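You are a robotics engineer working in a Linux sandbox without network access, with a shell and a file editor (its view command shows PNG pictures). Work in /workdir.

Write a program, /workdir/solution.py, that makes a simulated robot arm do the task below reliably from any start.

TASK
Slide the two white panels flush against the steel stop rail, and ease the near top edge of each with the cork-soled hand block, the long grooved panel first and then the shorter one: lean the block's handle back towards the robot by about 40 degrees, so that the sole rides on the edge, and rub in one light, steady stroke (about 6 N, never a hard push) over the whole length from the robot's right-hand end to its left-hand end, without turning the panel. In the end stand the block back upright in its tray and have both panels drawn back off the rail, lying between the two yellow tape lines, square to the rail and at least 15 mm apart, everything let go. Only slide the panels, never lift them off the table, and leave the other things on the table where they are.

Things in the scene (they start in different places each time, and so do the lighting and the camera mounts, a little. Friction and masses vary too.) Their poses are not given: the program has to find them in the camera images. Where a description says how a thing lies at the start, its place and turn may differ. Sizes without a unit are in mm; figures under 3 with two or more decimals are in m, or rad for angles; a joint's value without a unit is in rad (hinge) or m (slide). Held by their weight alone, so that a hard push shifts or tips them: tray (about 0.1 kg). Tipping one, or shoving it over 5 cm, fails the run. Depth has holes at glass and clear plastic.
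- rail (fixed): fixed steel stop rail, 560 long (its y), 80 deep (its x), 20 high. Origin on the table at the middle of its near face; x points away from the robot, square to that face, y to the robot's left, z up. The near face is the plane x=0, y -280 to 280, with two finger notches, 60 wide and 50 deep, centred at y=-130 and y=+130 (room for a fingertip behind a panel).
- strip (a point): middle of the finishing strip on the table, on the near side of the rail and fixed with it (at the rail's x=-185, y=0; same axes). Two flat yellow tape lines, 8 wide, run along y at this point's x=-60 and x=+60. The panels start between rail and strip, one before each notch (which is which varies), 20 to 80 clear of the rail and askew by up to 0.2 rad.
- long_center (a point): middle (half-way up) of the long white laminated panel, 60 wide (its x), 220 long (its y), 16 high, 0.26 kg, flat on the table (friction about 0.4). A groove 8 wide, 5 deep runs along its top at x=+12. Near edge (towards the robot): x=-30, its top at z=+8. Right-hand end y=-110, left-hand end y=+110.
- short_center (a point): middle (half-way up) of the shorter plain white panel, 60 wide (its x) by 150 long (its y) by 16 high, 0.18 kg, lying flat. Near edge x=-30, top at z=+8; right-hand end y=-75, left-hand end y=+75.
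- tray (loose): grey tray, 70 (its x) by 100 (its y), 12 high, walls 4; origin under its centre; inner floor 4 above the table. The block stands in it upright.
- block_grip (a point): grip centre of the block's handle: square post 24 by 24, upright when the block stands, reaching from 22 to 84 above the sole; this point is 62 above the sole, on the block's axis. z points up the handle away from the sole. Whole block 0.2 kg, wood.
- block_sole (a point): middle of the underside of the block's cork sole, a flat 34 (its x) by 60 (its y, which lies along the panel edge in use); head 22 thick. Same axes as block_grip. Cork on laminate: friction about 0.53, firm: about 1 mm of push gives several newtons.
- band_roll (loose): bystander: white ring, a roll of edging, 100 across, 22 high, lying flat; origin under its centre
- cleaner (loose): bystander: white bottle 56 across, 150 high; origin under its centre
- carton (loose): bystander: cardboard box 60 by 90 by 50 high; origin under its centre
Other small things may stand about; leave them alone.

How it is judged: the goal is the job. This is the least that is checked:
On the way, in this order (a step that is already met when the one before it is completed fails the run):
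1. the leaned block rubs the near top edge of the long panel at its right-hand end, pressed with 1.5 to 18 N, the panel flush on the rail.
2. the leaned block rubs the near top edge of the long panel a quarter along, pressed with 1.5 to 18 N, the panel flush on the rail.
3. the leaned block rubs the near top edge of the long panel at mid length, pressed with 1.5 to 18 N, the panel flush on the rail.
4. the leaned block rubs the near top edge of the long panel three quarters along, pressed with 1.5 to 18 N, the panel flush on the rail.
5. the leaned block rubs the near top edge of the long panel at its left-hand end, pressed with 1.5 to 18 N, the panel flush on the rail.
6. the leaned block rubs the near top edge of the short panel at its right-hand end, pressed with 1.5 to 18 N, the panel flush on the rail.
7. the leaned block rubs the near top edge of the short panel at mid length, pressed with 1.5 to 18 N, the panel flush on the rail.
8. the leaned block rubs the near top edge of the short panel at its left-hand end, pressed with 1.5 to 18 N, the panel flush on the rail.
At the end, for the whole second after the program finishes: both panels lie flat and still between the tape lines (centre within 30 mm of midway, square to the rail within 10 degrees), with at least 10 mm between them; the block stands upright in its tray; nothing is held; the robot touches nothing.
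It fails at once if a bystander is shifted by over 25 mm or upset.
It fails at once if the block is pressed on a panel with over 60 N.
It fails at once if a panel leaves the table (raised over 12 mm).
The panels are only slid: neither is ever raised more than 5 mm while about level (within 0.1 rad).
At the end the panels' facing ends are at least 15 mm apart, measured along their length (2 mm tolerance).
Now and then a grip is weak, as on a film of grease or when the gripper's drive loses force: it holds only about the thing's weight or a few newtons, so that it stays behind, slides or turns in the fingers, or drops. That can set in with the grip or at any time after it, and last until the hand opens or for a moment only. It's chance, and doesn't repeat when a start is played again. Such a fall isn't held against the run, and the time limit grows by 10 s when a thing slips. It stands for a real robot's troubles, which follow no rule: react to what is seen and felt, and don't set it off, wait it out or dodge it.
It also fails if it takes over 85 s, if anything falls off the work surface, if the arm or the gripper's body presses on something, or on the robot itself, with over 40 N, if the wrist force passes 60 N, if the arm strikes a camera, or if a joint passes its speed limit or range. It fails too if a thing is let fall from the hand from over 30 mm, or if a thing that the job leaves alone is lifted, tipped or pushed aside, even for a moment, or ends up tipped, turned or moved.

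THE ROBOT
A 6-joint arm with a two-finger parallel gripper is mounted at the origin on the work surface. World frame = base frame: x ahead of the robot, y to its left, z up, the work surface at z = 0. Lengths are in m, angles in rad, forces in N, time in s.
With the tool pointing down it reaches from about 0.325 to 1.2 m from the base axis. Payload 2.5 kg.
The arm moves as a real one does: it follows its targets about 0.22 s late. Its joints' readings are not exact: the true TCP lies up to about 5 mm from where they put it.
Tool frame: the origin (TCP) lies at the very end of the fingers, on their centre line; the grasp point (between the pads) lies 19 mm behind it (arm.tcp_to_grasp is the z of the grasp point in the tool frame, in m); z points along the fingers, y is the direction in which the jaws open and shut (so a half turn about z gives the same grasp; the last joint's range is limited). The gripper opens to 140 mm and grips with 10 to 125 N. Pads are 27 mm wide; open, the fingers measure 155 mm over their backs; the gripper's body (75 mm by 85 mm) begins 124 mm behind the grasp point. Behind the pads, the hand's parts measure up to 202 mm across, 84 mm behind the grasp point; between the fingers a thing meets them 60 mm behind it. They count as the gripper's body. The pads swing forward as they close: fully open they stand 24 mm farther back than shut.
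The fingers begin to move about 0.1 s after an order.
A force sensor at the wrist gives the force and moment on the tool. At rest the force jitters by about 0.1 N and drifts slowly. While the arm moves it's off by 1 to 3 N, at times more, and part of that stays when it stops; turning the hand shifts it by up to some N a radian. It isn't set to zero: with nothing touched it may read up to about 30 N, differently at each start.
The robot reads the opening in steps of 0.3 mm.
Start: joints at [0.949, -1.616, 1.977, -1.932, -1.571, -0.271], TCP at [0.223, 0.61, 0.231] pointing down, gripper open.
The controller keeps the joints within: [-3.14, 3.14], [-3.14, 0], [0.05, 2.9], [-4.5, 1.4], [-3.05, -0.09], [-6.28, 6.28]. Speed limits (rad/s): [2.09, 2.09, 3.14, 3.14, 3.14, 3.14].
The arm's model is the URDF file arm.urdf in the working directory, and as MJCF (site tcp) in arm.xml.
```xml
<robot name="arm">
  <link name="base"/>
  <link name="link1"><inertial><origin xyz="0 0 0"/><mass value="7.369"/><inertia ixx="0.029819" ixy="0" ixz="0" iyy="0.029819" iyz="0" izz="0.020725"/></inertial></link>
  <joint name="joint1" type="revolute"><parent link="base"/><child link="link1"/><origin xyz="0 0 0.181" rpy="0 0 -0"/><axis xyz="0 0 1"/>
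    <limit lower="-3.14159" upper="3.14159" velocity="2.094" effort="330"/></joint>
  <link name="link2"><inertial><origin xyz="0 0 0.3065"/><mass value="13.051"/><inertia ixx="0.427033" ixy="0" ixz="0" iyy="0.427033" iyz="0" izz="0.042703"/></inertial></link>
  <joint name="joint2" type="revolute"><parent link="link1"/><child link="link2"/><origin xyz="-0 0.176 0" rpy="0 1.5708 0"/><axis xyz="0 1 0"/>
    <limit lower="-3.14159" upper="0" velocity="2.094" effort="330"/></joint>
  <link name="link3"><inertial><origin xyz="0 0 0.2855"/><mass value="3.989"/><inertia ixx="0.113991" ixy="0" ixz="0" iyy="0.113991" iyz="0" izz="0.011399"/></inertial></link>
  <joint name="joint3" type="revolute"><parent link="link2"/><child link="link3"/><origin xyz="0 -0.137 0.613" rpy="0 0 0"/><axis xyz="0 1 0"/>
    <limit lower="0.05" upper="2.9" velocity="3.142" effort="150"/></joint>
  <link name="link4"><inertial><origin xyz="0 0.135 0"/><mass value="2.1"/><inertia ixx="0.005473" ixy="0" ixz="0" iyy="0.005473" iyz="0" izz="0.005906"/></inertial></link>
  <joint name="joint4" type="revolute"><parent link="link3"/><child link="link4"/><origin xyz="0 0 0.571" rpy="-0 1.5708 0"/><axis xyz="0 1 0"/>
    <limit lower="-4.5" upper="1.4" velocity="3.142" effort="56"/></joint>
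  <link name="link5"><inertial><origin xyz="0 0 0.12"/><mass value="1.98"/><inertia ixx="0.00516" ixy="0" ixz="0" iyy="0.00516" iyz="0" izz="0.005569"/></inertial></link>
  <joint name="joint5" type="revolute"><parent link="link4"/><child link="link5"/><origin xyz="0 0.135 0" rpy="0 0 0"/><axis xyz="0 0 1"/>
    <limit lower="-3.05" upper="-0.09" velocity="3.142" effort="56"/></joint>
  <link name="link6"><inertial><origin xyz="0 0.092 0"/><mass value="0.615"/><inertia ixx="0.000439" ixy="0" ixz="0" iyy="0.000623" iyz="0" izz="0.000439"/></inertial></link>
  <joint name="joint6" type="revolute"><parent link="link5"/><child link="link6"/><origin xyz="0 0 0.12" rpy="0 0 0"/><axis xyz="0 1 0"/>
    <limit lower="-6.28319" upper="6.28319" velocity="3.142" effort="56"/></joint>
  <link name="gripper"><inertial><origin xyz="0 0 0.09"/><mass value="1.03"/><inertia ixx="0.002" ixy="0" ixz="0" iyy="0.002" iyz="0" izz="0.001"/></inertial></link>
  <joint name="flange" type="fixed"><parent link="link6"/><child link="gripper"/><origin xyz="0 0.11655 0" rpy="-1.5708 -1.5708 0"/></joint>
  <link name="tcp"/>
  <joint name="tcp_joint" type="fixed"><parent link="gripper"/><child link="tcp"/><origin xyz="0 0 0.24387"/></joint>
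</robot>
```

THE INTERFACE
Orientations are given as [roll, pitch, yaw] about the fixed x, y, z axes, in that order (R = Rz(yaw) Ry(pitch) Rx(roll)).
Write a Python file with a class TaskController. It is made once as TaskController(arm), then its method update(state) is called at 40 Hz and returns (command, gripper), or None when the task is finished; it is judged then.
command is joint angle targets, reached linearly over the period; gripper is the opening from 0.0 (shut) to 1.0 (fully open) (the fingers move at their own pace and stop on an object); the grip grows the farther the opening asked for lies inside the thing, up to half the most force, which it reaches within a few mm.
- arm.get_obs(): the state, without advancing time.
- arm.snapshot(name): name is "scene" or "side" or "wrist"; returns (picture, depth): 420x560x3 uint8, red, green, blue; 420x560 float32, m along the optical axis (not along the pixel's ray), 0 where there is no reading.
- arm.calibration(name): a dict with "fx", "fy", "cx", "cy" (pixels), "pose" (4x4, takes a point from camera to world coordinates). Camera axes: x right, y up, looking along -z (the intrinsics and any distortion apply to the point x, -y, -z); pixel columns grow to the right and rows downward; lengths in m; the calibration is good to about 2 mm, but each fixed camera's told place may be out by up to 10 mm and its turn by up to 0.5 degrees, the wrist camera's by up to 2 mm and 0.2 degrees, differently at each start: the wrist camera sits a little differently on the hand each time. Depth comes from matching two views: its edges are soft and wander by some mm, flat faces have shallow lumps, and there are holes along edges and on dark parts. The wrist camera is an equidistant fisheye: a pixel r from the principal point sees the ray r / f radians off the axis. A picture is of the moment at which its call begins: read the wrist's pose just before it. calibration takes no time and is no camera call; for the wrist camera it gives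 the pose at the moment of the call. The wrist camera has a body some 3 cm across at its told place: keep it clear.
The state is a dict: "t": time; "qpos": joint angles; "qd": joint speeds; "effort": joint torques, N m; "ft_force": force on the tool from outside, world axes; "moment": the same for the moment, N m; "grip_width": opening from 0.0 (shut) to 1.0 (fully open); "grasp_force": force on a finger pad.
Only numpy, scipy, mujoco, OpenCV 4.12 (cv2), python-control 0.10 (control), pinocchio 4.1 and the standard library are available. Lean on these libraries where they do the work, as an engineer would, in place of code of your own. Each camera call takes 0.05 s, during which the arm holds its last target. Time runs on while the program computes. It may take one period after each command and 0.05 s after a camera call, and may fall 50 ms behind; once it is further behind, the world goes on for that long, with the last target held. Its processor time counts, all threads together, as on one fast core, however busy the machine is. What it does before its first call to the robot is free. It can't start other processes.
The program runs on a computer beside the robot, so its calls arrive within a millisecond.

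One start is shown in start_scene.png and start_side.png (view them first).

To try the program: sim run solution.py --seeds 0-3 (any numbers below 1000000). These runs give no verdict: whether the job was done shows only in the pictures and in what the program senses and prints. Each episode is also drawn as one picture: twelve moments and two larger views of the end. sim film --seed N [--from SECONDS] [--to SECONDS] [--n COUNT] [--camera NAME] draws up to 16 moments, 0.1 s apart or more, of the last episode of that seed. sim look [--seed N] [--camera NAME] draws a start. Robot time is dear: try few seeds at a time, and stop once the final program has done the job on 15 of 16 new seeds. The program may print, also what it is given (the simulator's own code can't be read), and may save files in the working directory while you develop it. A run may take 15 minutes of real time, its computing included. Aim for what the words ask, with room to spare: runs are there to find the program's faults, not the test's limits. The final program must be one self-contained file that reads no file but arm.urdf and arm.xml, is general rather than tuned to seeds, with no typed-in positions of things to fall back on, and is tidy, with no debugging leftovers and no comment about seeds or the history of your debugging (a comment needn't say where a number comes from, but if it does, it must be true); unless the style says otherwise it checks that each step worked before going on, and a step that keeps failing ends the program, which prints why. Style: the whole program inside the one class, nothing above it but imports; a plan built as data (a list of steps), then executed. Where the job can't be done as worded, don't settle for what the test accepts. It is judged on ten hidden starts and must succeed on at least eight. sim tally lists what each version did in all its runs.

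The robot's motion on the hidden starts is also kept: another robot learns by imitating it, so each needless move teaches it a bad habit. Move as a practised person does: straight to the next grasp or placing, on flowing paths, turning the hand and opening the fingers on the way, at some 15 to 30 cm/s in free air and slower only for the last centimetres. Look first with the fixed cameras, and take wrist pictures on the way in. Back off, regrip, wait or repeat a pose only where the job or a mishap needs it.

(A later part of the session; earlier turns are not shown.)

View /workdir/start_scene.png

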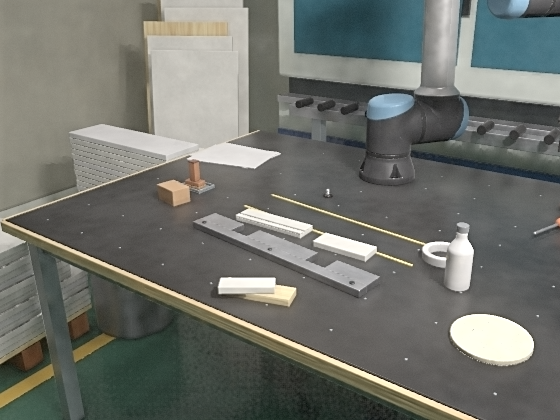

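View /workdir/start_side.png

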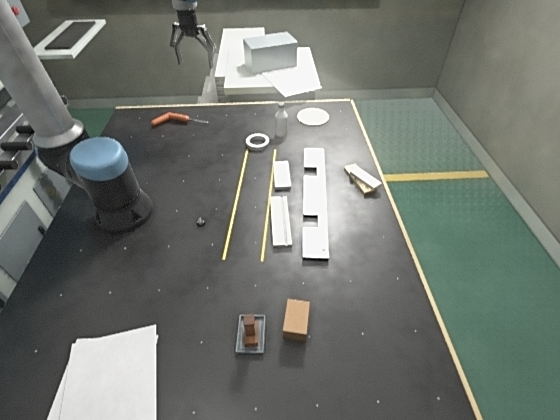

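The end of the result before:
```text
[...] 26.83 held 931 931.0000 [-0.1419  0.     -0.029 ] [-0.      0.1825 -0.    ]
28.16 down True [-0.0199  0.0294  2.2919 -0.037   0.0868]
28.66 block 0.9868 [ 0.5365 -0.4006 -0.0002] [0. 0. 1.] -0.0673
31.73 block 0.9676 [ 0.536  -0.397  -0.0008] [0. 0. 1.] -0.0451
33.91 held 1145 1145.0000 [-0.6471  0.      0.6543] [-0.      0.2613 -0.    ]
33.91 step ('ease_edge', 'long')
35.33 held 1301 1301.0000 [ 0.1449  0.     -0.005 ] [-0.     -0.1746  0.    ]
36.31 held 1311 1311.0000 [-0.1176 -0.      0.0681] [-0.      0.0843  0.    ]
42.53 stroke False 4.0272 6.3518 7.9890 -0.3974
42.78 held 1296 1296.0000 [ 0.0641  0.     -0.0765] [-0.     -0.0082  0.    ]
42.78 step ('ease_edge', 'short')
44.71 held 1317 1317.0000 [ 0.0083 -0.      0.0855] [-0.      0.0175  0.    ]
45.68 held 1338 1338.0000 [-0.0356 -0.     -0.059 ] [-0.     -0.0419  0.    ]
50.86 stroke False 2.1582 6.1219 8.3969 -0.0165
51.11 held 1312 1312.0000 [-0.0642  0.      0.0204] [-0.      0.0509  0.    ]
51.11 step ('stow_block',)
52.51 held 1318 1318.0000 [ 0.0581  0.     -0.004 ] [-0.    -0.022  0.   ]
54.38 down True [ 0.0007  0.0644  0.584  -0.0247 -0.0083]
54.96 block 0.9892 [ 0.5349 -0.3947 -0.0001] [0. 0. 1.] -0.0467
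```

```bash
cd /workdir; python3 - <<'E'
import pickle,numpy as np
log,p,n=pickle.load(open('data/r_2558.pkl','rb'))
print([x for x in n if 'touch' in x])
print([ (round(l[0]['t'],2),round(float((l[0]['ft_force']-l[4])@[-.643,0,.766]),1)) for l in log if 46.5<l[0]['t']<51][::3])
E
cat solution.py
```

```text
['37.58 touch True -0.0504', '46.83 touch True -0.4108']
[(46.51, 0.3), (46.58, 0.5), (46.66, 0.2), (46.73, 1.5), (46.81, 2.2), (46.88, 2.2), (46.96, 2.6), (47.03, 2.4), (47.11, 2.7), (47.18, 3.1), (47.26, 3.3), (47.33, 4.2), (47.41, 4.7), (47.48, 5.3), (47.56, 5.5), (47.63, 5.5), (47.71, 5.1), (47.78, 5.6), (47.86, 6.2), (47.93, 7.0), (48.01, 6.3), (48.08, 6.8), (48.16, 7.4), (48.23, 7.3), (48.31, 7.5), (48.38, 7.5), (48.46, 8.6), (48.53, 8.2), (48.61, 7.6), (48.68, 7.2), (48.76, 6.7), (48.83, 6.3), (48.91, 7.2), (48.98, 7.0), (49.06, 6.1), (49.13, 7.1), (49.21, 7.2), (49.28, 6.7), (49.36, 7.8), (49.43, 7.6), (49.51, 6.9), (49.58, 7.3), (49.66, 7.4), (49.73, 7.1), (49.81, 6.6), (49.88, 7.3), (49.96, 8.0), (50.03, 7.7), (50.11, 6.5), (50.18, 6.4), (50.26, 6.7), (50.33, 6.9), (50.41, 6.6), (50.48, 6.0), (50.56, 6.0), (50.63, 5.2), (50.71, 5.0), (50.78, 5.8), (50.86, 5.1), (50.93, 5.2)]
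from collections import Counter, deque
from itertools import product
from types import SimpleNamespace

import cv2
import numpy as np
import pinocchio as pin
from scipy.optimize import least_squares
from scipy.spatial import cKDTree
from scipy.special import expit


class TaskController:
    """Slides two panels to a rail, eases their near edges with a hand block, and tidies up.

    The plan is a list of steps. Each step is a generator that yields once per control period.
    A hand pose is (x, y, z, heading, tilt): the jaws stay level, the heading is that of the
    hand's camera side, and a positive tilt leans the hand back from its heading.
    The place of a flat thing (rail, panel, tray) is (x, y, yaw).
    """

    class Mishap(Exception):
        """A step went wrong; the remedy lists the steps to run before it is tried again."""

        def __init__(self, reason, *remedy):
            super().__init__(reason)
            self.remedy = list(remedy)

    DT = 0.025
    TRIES = 5
    UP = np.array([0.0, 0.0, 1.0, 0.0, 0.0])

    # The things, in m.
    LENGTH = {"long": 0.220, "short": 0.150}
    HEIGHT = {"rail": 0.020, "long": 0.016, "short": 0.016, "tray": 0.012}
    WIDTH = 0.060
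    NOTCH_Y = 0.130
    STRIP_X = -0.185
    TRAY_FLOOR = 0.004
    HANDLE = 0.024
    GRIP_HEIGHT = 0.062

    # The hand, in m.
    SPAN = 0.140
    PAD_WIDTH = 0.027

    # How the job is done.
    FAST, RISE, NEAR, SLIDE, RUB, CREEP = 0.28, 0.18, 0.12, 0.11, 0.05, 0.004  # m/s
    TURN = 1.1                   # rad/s
    PANEL_OPEN, PANEL_SHUT = 0.080, 0.058  # a light grip
    BLOCK_OPEN, BLOCK_SHUT = 0.060, 0.016  # a firm grip
    LYING_OPEN = 0.040           # around the handle of a fallen block, which may lie beside something
    TIP_HEIGHT = 0.004           # of the TCP at a panel; the parted fingers end some mm higher
    OUTER_END = 0.222            # how far from the rail's middle a panel may reach
    FLUSH = 0.0035               # the largest gap to the rail that the camera may report
    SLIP = 0.0025                # the least shift of the sole in the hand that counts as a slip
    LEAN = np.radians(40)
    GRIP_TILT = np.radians(-22)  # leaves the arm room to lean the block close to its base
    SOLE_SHIFT = 0.002           # the edge rides this far below the sole's middle, sparing the table
    PRESS = 6.0                  # N
    FIRM = 48.0                  # N; a sound grip on the handle presses harder than this

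    def __init__(self, arm):
        self.model = pin.buildModelFromUrdf("arm.urdf")
        self.data = self.model.createData()
        self.tcp = self.model.getFrameId("tcp")
        self.arm = arm
        self.smoothing = np.hanning(14)[1:-1] / np.hanning(14).sum()
        self.forces = deque(maxlen=8)
        self.squeezes = deque(maxlen=12)
        self.rays = {}
        self.place = {}      # flat things
        self.floor = {}      # height of the table at each of them, as the arm reads it
        self.side = {}       # the notch that each panel belongs to: +1 left, -1 right
        self.station = {}    # where along the rail each panel's middle belongs
        self.block = None    # pose of the block while it is not held
        self.held = None     # pose of the block in the tool frame while it is
        self.slips = 0       # how often it has been seen to slip in this grip
        self.gripped_at = 0.0  # where along a panel it is gripped
        self.zero = None     # what the force sensor reads with nothing touched
        self.guarded = True
        self.goal = None
        self.job = None

    # ------------------------------------------------------------------ plan

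    def make_plan(self):
        first, second = sorted(self.LENGTH, key=lambda n: np.linalg.norm(self.place[n][:2] - self.goal[:2]))
        return [
            ("seat_panel", first),
            ("seat_panel", second),
            ("take_block",),
            ("ease_edge", "long"),
            ("ease_edge", "short"),
            ("stow_block",),
            ("draw_panel", second),
            ("draw_panel", first),
        ]

    def execute(self):
        plan = deque([("survey",)])
        failures = Counter()
        while plan:
            step = plan.popleft()
            self.note("step", step)
            try:
                for _ in getattr(self, step[0])(*step[1:]):
                    yield
                    self.watch()
            except self.Mishap as mishap:
                failures[step] += 1
                print(f"{self.state['t']:.1f} s, {' '.join(step)}: {mishap}")
                if failures[step] >= self.TRIES:
                    print(f"Giving up: {' '.join(step)} failed {self.TRIES} times.")
                    return
                plan.extendleft(reversed(mishap.remedy + [step]))
                continue
            if step == ("survey",):
                plan.extend(self.make_plan())
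        yield from self.settle()
        print(f"Done after {self.state['t']:.1f} s.")

    def watch(self):
        """Breaks off any step when the block leaves the hand or the hand runs into something."""
        if self.held is not None and (self.width() < self.HANDLE - 0.006 or max(self.squeezes) < 0.2):
            self.block = self.frame(self.hand()) * self.held
            self.held = None
            raise self.Mishap("the block has left the fingers", ("find_block",))
        if self.guarded and np.linalg.norm(self.force()) > 30.0:
            self.guarded = False
            self.restart(self.hand())
            raise self.Mishap("the hand ran into something", ("back_off",))

    def note(self, *a):
        pass

    def update(self, state):
        self.state = state
        self.forces.append(np.array(state["ft_force"]))
        self.squeezes.append(state["grasp_force"])
        if self.job is None:
            self.joints = np.array(state["qpos"])
            self.opening = self.SPAN
            self.restart(self.pose(self.tool(self.joints)))
            self.tare()
            self.camera = self.tool(self.joints).actInv(np.array(self.arm.calibration("wrist")["pose"])[:3, 3])
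            self.job = self.execute()
        try:
            next(self.job)
        except StopIteration:
            return None
        self.trail = np.vstack([self.trail[1:], self.goal])
        wanted = self.solve(self.smoothing @ self.trail, self.joints)
        limit = 0.8 * self.model.velocityLimit * self.DT
        step = wanted - self.joints
        self.joints = self.joints + step / max(1.0, np.max(np.abs(step) / limit))
        return self.joints, self.opening / self.SPAN

    # ----------------------------------------------------------------- steps

    def survey(self):
        """Finds everything with the fixed camera that looks along the rail."""
        yield
        self.place.clear()
        view = self.look("side")
        self.level(view, np.hypot(*view.points[:, :2].T) < 1.0)
        for name in ("rail", "long", "short"):
            self.search(view, name)
            self.fit_flat(view, [name], 0.003)
        for name in self.LENGTH:
            self.side[name] = np.sign(self.on_rail(name)[1])
        if self.side["long"] == self.side["short"]:
            raise self.Mishap("the panels are not one before each notch")
        self.block = self.find_handle(view)
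        if self.block is None:
            raise self.Mishap("cannot find the block")
        self.map_obstacles(view)
        self.lay_out(view)
        self.note("survey", self.place, self.block.translation, self.station)

    def seat_panel(self, name):
        """Slides a panel square, and on until it is felt to meet the rail."""
        yield from self.grip_panel(name)
        ahead = self.direction(self.place["rail"][2])
        gap = -self.WIDTH / 2 - self.on_rail(name)[0]
        for short, speed in ((0.014, self.SLIDE), (0.004, 0.05), (0.001, 0.012)):
            yield from self.move(self.panel_goal(name, -self.WIDTH / 2 - min(short, gap)), speed, self.keep_flat)
        met = yield from self.feel(ahead, 0.008, 4.5)
        self.note("seat", met, (self.hand() - self.panel_goal(name, -self.WIDTH / 2)) * 1000)
        yield from self.release_panel(name)
        if not met or self.rail_gap(name) > self.FLUSH:
            raise self.Mishap("the panel is not flush on the rail")

    def draw_panel(self, name):
        """Draws a panel straight back to the middle of the strip."""
        yield from self.grip_panel(name)
        yield from self.move(self.panel_goal(name, self.STRIP_X), 0.15, self.keep_flat)
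        yield from self.settle(0.004, self.keep_flat)
        yield from self.release_panel(name)
        x, y, yaw = self.on_rail(name)
        self.note("drawn", x, y, yaw)
        gap = abs(self.station["long"] - self.station["short"]) - sum(self.LENGTH.values()) / 2
        if abs(x - self.STRIP_X) > 0.012 or abs(yaw) > 0.07 or abs(y - self.station[name]) > (gap - 0.017) / 2:
            raise self.Mishap("the panel does not lie square between the tape lines")

    def take_block(self):
        """Grips the block by its handle, lifts it, and checks that it came along."""
        if self.held is not None:
            return
        opening = self.opening = self.BLOCK_OPEN if self.standing() else self.LYING_OPEN
        yield from self.travel(self.handle_grip(), 0.10)
        yield from self.move(self.goal - 0.015 * self.UP, self.NEAR)
        self.see_block()
        yield from self.descend(self.handle_grip())
        ok = yield from self.pinch(self.HANDLE, self.BLOCK_SHUT)
        self.note("gripped", self.width(), self.state["grasp_force"], self.force())
        if not ok:
            yield from self.let_go(opening, 0.08)
            raise self.Mishap("the fingers did not close on the handle")
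        self.slips = 0
        self.held = self.between_pads(self.frame(self.hand()).inverse() * self.block)
        weak = yield from self.move(self.goal + 0.04 * self.UP, self.NEAR, self.grip_weak)
        if weak or self.see_held(self.look_around(self.block.translation)) > 0.005:
            yield from self.put_back()
            raise self.Mishap("the block slipped on being lifted")

    def regrip_block(self):
        """Takes the block afresh, by way of its tray unless it has left the hand already."""
        if self.held is not None:
            yield from self.stow_block()
        yield from self.take_block()

    def ease_edge(self, name):
        """One stroke of the leaned block along a panel's near top edge, from right to left."""
        yield from self.take_block()
        self.check_grip(name)
        end = self.LENGTH[name] / 2 - 0.002
        if np.linalg.norm(self.rub_pose(name, -end, 0.012)[:3] - self.goal[:3]) > 0.09:
            yield from self.travel(self.rub_pose(name, -end, 0.012), 0.035)
            yield from self.move(self.goal - 0.01 * self.UP, self.NEAR)
            self.see_held(self.see_panel(name))
            self.check_grip(name)
        self.check_flush(name)
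        into = self.rub_pose(name, 0.0, 0.0) - self.rub_pose(name, 0.0, 1.0)
        legs = [(self.rub_pose(name, -end, 0.012), self.NEAR), (self.rub_pose(name, -end, 0.0035), 0.03)]
        early = yield from self.guarded_way(into, 6.0, legs, 0.0012)
        if self.see_held(self.look_around(self.place[name])) > self.SLIP or early:
            yield from self.move(self.goal - 0.012 * into, 0.05)
            raise self.Mishap("the block shifted in the fingers on the way", *self.regrip_if_loose())
        start = self.rub_pose(name, -end, 0.0)
        steady = yield from self.feel(into, 0.009, 2.0)
        self.note("touch", steady, (self.hand() - start) @ into * 1000)
        if steady:
            steady = yield from self.rub(self.rub_pose(name, end, 0.0) - start, into)
        before = self.on_rail(name)[1]
        yield from self.move(self.goal - 0.012 * into, 0.05)
        view = self.see_panel(name)
        for other in self.LENGTH.keys() - {name}:
            self.fit_flat(view, [other], 0.001)
        slip = self.see_held(view)
        if not steady:
            raise self.Mishap("the sole did not bear steadily on the edge", *self.regrip_if_loose())
        if slip > 0.007:
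            raise self.Mishap("the block turned in the fingers during the stroke", *self.regrip_if_loose())
        self.check_flush(name)
        if self.on_rail(name)[1] - before > 0.015:
            raise self.Mishap("the panel was dragged along with the block")

    def stow_block(self):
        """Stands the block upright in its tray."""
        if self.held is None and self.stowed():
            return
        yield from self.take_block()
        yield from self.travel(self.tray_pose(), 0.055)
        yield from self.move(self.goal - 0.015 * self.UP * (self.goal[2] > self.tray_pose()[2] + 0.04), self.NEAR)
        view = self.look_around(self.place["tray"])
        self.see_held(view)
        self.see_tray(view)
        met = (yield from self.lower(self.tray_pose() + 0.002 * self.UP, 5.0)) \
            or (yield from self.feel(-self.UP, 0.010, 2.5))
        self.note("down", met, (self.hand() - self.tray_pose()) * 1000)
        if (self.frame(self.hand()) * self.held).translation[2] > self.floor["tray"] + 0.025:
            yield from self.back_off()
            raise self.Mishap("the block met something above the tray")
        yield from self.release_block()
        self.see_block()
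        if not self.stowed():
            raise self.Mishap("the block does not stand upright in its tray")

    def find_block(self):
        """Goes up to where the wrist camera can see what has become of a lost block."""
        self.restart(self.hand())
        height = max(self.goal[2] + 0.03, 0.15)
        yield from self.move(self.goal + (height - self.goal[2]) * self.UP, self.RISE)
        self.opening = self.BLOCK_OPEN
        spot = self.block.translation[:2] - 0.06 * self.direction(self.goal[3])[:2]
        yield from self.move(np.r_[spot, height + 0.02, self.goal[3], 0.0], self.RISE)
        yield from self.settle(0.003)
        self.see_block()

    def pause(self):
        """Lets the arm come to rest."""
< truncated lines 305-757 >
...jump < 0.012 * stride * depth + 0.003).ravel(), red=colour[:, 0] - colour[:, 2])

    def look_around(self, spot):
        """A wrist picture, levelled on the table around a spot."""
        view = self.look("wrist")
        view.reach = np.linalg.norm(view.points[:, :2] - spot[:2], axis=1)
        self.level(view, view.reach < 0.18)
        return view

    def level(self, view, region):
        """Fits the table's plane within a region, and gives each point its height above it."""
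        sample = view.points[region & view.solid & (np.abs(view.points[:, 2]) < 0.035)]
        if len(sample) < 300:
            raise self.Mishap("the table is not in view")
        sample = sample[::1 + len(sample) // 3000]
        basis = np.c_[sample[:, :2], np.ones(len(sample))]
        plane = np.array([0.0, 0.0, np.percentile(sample[:, 2], 30)])
        for band in (0.007, 0.004, 0.003, 0.002):
            near = np.abs(basis @ plane - sample[:, 2]) < band
            plane = np.linalg.lstsq(basis[near], sample[near, 2], rcond=None)[0]
        view.plane = plane
        view.height = view.points[:, 2] - view.points[:, :2] @ plane[:2] - plane[2]
        hidden = (~view.valid | (view.height > 0.024)).reshape(view.shape).astype(np.uint8)
        view.low = (cv2.dilate(hidden, np.ones((5, 5), np.uint8)).ravel() == 0) & (view.height > -0.01)

    @staticmethod
    def box(points, centre, half):
        """Signed distance from a rectangle or a cuboid."""
        out = np.abs(points - centre) - half
        return np.linalg.norm(np.maximum(out, 0), axis=-1) + np.minimum(out.max(axis=-1), 0)

    def outline(self, name, xy):
        """Signed distance from a flat thing's outline, in its own frame."""
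        x, y = xy[..., 0], np.abs(xy[..., 1])
        if name == "rail":
            notch = np.maximum(x - 0.05, np.abs(y - self.NOTCH_Y) - 0.03)
            return np.maximum(np.maximum(np.abs(x - 0.04) - 0.04, y - 0.28), -notch)
        if name == "tray":
            return np.abs(np.maximum(np.abs(x) - 0.033, y - 0.048)) - 0.002
        return np.maximum(np.abs(x) - self.WIDTH / 2, y - self.LENGTH[name] / 2)

    def search(self, view, name):
        """Finds the rail or a panel anywhere in a view, by matching its outline to a height map."""
        cell, corner, shape = 0.005, np.array([0.2, -0.7]), (180, 280)
        points, height = view.points[view.valid, :2], view.height[view.valid]
        vote = np.where(np.abs(height - self.HEIGHT[name]) < 0.008, 1.0, -1.0)
        for other in {"rail", "long", "short"}.intersection(self.place) - {name}:
            vote[self.outline(other, self.to_local(self.place[other], points)) < 0.003] = -1.0
        index = np.round((points - corner) / cell).astype(int)
        keep = np.all((index >= 0) & (index < shape), axis=1) & (height < 0.03)
        index = np.ravel_multi_index(index[keep].T, shape)
        total, count = (cv2.blur(np.bincount(index, weights, np.prod(shape)).reshape(shape).astype(np.float32), (3, 3))
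                        for weights in (vote[keep], None))
        votes = total / np.maximum(count, 0.01)
        size = 64 if name == "rail" else 28
        grid = np.moveaxis(np.mgrid[-size:size + 1, -size:size + 1], 0, -1) * cell
        best = (0.9, None)
        for yaw in np.arange(-0.6, 0.61, 0.03 if name == "rail" else 0.06):
            distance = self.outline(name, self.to_local(np.array([0.0, 0.0, yaw]), grid))
            inside, around = distance < 0, (distance > 0) & (distance < 0.015)
            score = cv2.filter2D(votes, -1, (inside / inside.sum() - around / around.sum()).astype(np.float32))
            if score.max() > best[0]:
                best = (score.max(), np.r_[corner + cell * np.array(np.unravel_index(score.argmax(), shape)), yaw])
        self.note("search", name, best)
        if best[1] is None:
            raise self.Mishap(f"cannot find the {name} piece")
        self.place[name] = best[1]

    def fit_flat(self, view, names, blur):
        """Shifts and turns the named things, as one, until their outlines explain the heights seen.

        Returns the share of the points near their outlines that is left unexplained.
        """
        points, height = view.points[view.low], view.height[view.low]
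        distance = np.min([self.outline(n, self.to_local(self.place[n], points[:, :2])) for n in names], axis=0)
        chosen = np.flatnonzero(np.abs(distance) < 4 * blur + 0.005)
        if len(chosen) < 100:
            return 1.0
        chosen = chosen[::1 + len(chosen) // 1200]
        points, height = points[chosen], height[chosen]
        slope = (view.eye - points)[:, :2] / (view.eye - points)[:, 2:]
        # A pixel reads high if its ray meets the thing at its top or half-way up its side.
        crossings = {n: points[:, :2] + slope * (self.HEIGHT[n] * np.array([[1.0], [0.5]]) - height)[..., None]
                     for n in self.place}

        def relief(name, place):
            return self.HEIGHT[name] * expit(-self.outline(name, self.to_local(place, crossings[name])).min(axis=0) / blur)

        others = sum(relief(n, self.place[n]) for n in self.place if n not in names)
        pivot = np.r_[points[:, :2].mean(axis=0), 0.0]

        def moved(name, change):
            place = self.place[name]
            return np.r_[self.to_world(pivot + change, place[:2] - pivot[:2]), place[2] + change[2]]

        def misfit(change):
            return np.r_[sum(relief(n, moved(n, change)) for n in names) + others - height, change * [0.5, 0.5, 0.05]]

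        fit = least_squares(misfit, np.zeros(3), x_scale=[0.01, 0.01, 0.1], loss="soft_l1", f_scale=0.004,
                            xtol=1e-2, ftol=1e-3, max_nfev=10)
        for name in names:
            self.place[name] = moved(name, fit.x)
            self.floor[name] = view.plane @ np.r_[self.place[name][:2], 1.0]
        return np.mean(np.abs(fit.fun) > 0.008)

    def see_panel(self, name):
        """Measures a panel and the rail beside it with the wrist camera."""
        view = self.look_around(self.place[name])
        self.fit_flat(view, ["rail", "long", "short"], 0.003)
        self.fit_flat(view, ["rail"], 0.001)
        if self.fit_flat(view, [name], 0.001) > 0.06:
            self.search(view, name)
            self.fit_flat(view, [name], 0.003)
            if self.fit_flat(view, [name], 0.001) > 0.06:
                raise self.Mishap(f"cannot make out the {name} panel")
        self.note("see", name, self.place["rail"], self.on_rail(name), self.floor[name], view.plane[:2])
        return view

    def map_obstacles(self, view):
        """Lists x, y and height, on a centimetre grid, of whatever stands taller than the work."""
        tall = view.solid & (view.height > 0.03) & (view.height < 0.2)
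        tall &= np.abs(np.hypot(*view.points[:, :2].T) - 0.6) < 0.35
        tall &= np.linalg.norm(view.points[:, :2] - self.block.translation[:2], axis=1) > 0.04
        cells = np.c_[np.round(view.points[tall, :2], 2), view.height[tall]]
        cells = np.vstack([[0.0, 0.0, 0.2], cells[np.argsort(-cells[:, 2])]])  # the first is the robot's own base
        self.obstacles = cells[np.unique(cells[:, :2], axis=0, return_index=True)[1]]

    def without_obstacles(self, view, mask):
        """Takes out of a mask the points that belong to the tall things seen at the start."""
        distance, nearest = cKDTree(self.obstacles[:, :2]).query(view.points[mask, :2])
        kept = mask.copy()
        kept[mask] = (distance > 0.015) | (view.height[mask] > self.obstacles[nearest, 2] + 0.015)
        return kept

    def find_handle(self, view):
        """The pose of the standing block: the reddest slim post of its height."""
        tall = view.solid & (view.height > 0.065) & (view.height < 0.2)
        count, labels = cv2.connectedComponents(tall.reshape(view.shape).astype(np.uint8))
        labels, points, height, red = labels.ravel()[tall], view.points[tall, :2], view.height[tall], view.red[tall]
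        posts = []
        for label in np.flatnonzero(np.bincount(labels, minlength=count) >= 15):
            patch = labels == label
            middle = np.median(points[patch], axis=0)
            slim = np.percentile(np.linalg.norm(points[patch] - middle, axis=1), 80) < 0.025
            if slim and 0.08 < np.percentile(height[patch], 90) < 0.108 and 0.3 < np.hypot(*middle) < 1.0:
                posts.append((np.median(red[patch]), *middle))
        if not posts:
            return None
        middle = max(posts)[1:]
        return pin.SE3(np.eye(3), np.r_[middle, view.plane @ np.r_[middle, 1.0] + self.TRAY_FLOOR])

    def block_distance(self, pose, points):
        local = (points - pose.translation) @ pose.rotation
        return np.minimum(self.box(local, [0, 0, 0.011], [0.017, 0.030, 0.011]),
                          self.box(local, [0, 0, 0.046], [0.012, 0.012, 0.044]))

    def fit_block(self, view, points, guess, free):
        """Moves the block along its free axes (x, y, z, then turns about them) onto the points.

        Returns the share of the points that lie on its faces towards the camera, and its pose.
        """
        if len(points) < 60:
            return 0.0, guess
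        points = points[::1 + len(points) // 400]
        pivot = pin.SE3(np.eye(3), np.array([0.0, 0.0, 0.04]))

        def moved(values):
            change = np.zeros(6)
            change[free] = values
            return guess * pivot * pin.SE3(pin.exp3(20 * change[3:]), change[:3]) * pivot.inverse()

        fit = least_squares(lambda values: np.r_[self.block_distance(moved(values), points), 0.1 * values],
                            np.zeros(len(free)), x_scale=0.01, loss="soft_l1", f_scale=0.001,
                            xtol=1e-3, ftol=1e-3, max_nfev=25)
        pose = moved(fit.x)
        facing = self.block_distance(pose, points + 0.02 * (view.eye - points)) > -0.001
        return np.mean((np.abs(fit.fun[:len(points)]) < 0.0025) & facing), pose

    def see_block(self):
        """Measures the free block, standing or fallen, and the tray if that is in view."""
        view = self.look_around(self.block.translation)
        share, pose = self.fit_standing(view)
        if share < 0.8:
            share, pose = self.fit_fallen(view)
        self.note("block", share, pose.translation, pose.rotation[:, 2], pin.rpy.matrixToRpy(pose.rotation)[2])
        if share < 0.6:
            raise self.Mishap("cannot make out the block")
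        self.block = pose
        self.floor["block"] = view.plane @ np.r_[pose.translation[:2], 1.0]
        if "tray" not in self.place:
            self.place["tray"] = np.r_[pose.translation[:2], pin.rpy.matrixToRpy(pose.rotation)[2]]
            self.floor["tray"] = self.floor["block"]
        self.see_tray(view)

    def see_tray(self, view):
        """Measures the tray, provided that its rim is in view on at least three sides."""
        x, y = self.to_local(self.place["tray"], view.points[view.low, :2]).T
        sides = [np.sum((np.abs(x - cx) < 0.015) & (np.abs(y - cy) < 0.015))
                 for cx, cy in ((0.035, 0.0), (-0.035, 0.0), (0.0, 0.05), (0.0, -0.05))]
        known, floor = self.place["tray"], self.floor["tray"]
        if sorted(sides)[1] > 25:
            self.fit_flat(view, ["tray"], 0.004)
            if self.fit_flat(view, ["tray"], 0.0015) > 0.07:
                self.place["tray"], self.floor["tray"] = known, floor
        self.note("tray", sides, self.place["tray"])

    def fit_standing(self, view):
        guess = self.find_handle(view)
        if guess is None:
            return 0.0, self.block
        near = np.linalg.norm(view.points[:, :2] - guess.translation[:2], axis=1) < 0.04
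        points = view.points[view.valid & near & (view.height > 0.021) & (view.height < 0.11)]
        head = points[points[:, 2] < guess.translation[2] + 0.03, :2] - guess.translation[:2]
        if len(head) > 20:
            length = np.linalg.eigh(head.T @ head)[1][:, 1]
            guess.rotation = pin.rpy.rpyToMatrix(0.0, 0.0, self.wrap(np.arctan2(-length[0], length[1]), np.pi))
        return self.fit_block(view, points, guess, [0, 1, 2, 5])

    def fit_fallen(self, view):
        """Tries the block on either side and either way round on each wooden patch nearby."""
        wood = view.solid & (view.reach < 0.3) & (view.height > 0.006) & (view.height < 0.12) & (view.red > 14)
        wood = self.without_obstacles(view, wood)
        joined = cv2.dilate(wood.reshape(view.shape).astype(np.uint8), np.ones((5, 5), np.uint8))
        labels = cv2.connectedComponents(joined)[1].ravel()[wood]
        sizes = np.bincount(labels)
        fits = [(0.0, self.block)]
        for label in [label for label in np.argsort(-sizes)[:3] if sizes[label] > 150]:
            points = view.points[wood][labels == label]
            axis = np.linalg.eigh(np.cov(points.T))[1][:, 2]
            for sense, roll in product((1, -1), (0.0, np.pi / 2)):
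                x, y, z = sense * axis
                turn = pin.rpy.rpyToMatrix(0.0, np.arccos(z), np.arctan2(y, x)) @ pin.rpy.rpyToMatrix(0.0, 0.0, roll)
                guess = pin.SE3(turn, points.mean(axis=0) - [0.0, 0.0, 0.012] - 0.038 * turn[:, 2])
                fits.append(self.fit_block(view, points, guess, list(range(6))))
        return max(fits, key=lambda fit: fit[0])

    def see_held(self, view):
        """Measures how the block sits in the fingers; returns how far its sole has slipped since last seen."""
        local = (view.points - view.tool.translation) @ view.tool.rotation
        close = (np.abs(local[:, 1]) < 0.034) & (np.linalg.norm(local, axis=1) < 0.1)
        points = view.points[self.without_obstacles(view, view.solid & (view.height > 0.024) & close)]
        free = [0, 2, 4] if abs(self.held.rotation[1, 1]) > 0.7 else [1, 2, 3]
        pads = pin.SE3(np.eye(3), np.array([0.0, 0.0, self.arm.tcp_to_grasp]))
        best = (0.0, None)
        for swing, slide in product((0.0, -0.5, 0.5, -1.0), (0.0, 0.025)):
            guess = view.tool * pads * pin.SE3(pin.rpy.rpyToMatrix(0.0, swing, 0.0), np.zeros(3)) * pads.inverse() \
                * self.held * pin.SE3(np.eye(3), np.array([0.0, 0.0, -slide]))
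            near = self.block_distance(guess, points) < 0.02
            share, pose = self.fit_block(view, points[near], guess, free)
            if self.block_distance(pose, view.tool.translation) < 0.014 and share * near.sum() > best[0]:
                best = (share * near.sum(), pose)
            if best[0] > 0.9 * len(points):
                break
        if best[0] < 120:
            raise self.Mishap("cannot make out the block in the fingers", ("pause",))
        held = view.tool.inverse() * best[1]
        change = self.held.inverse() * held
        self.note("held", len(points), best[0], change.translation * 1000, np.degrees(pin.log3(change.rotation)))
        self.held = held
        slip = np.linalg.norm(change.translation)
        self.slips += slip > self.SLIP
        return slip
```

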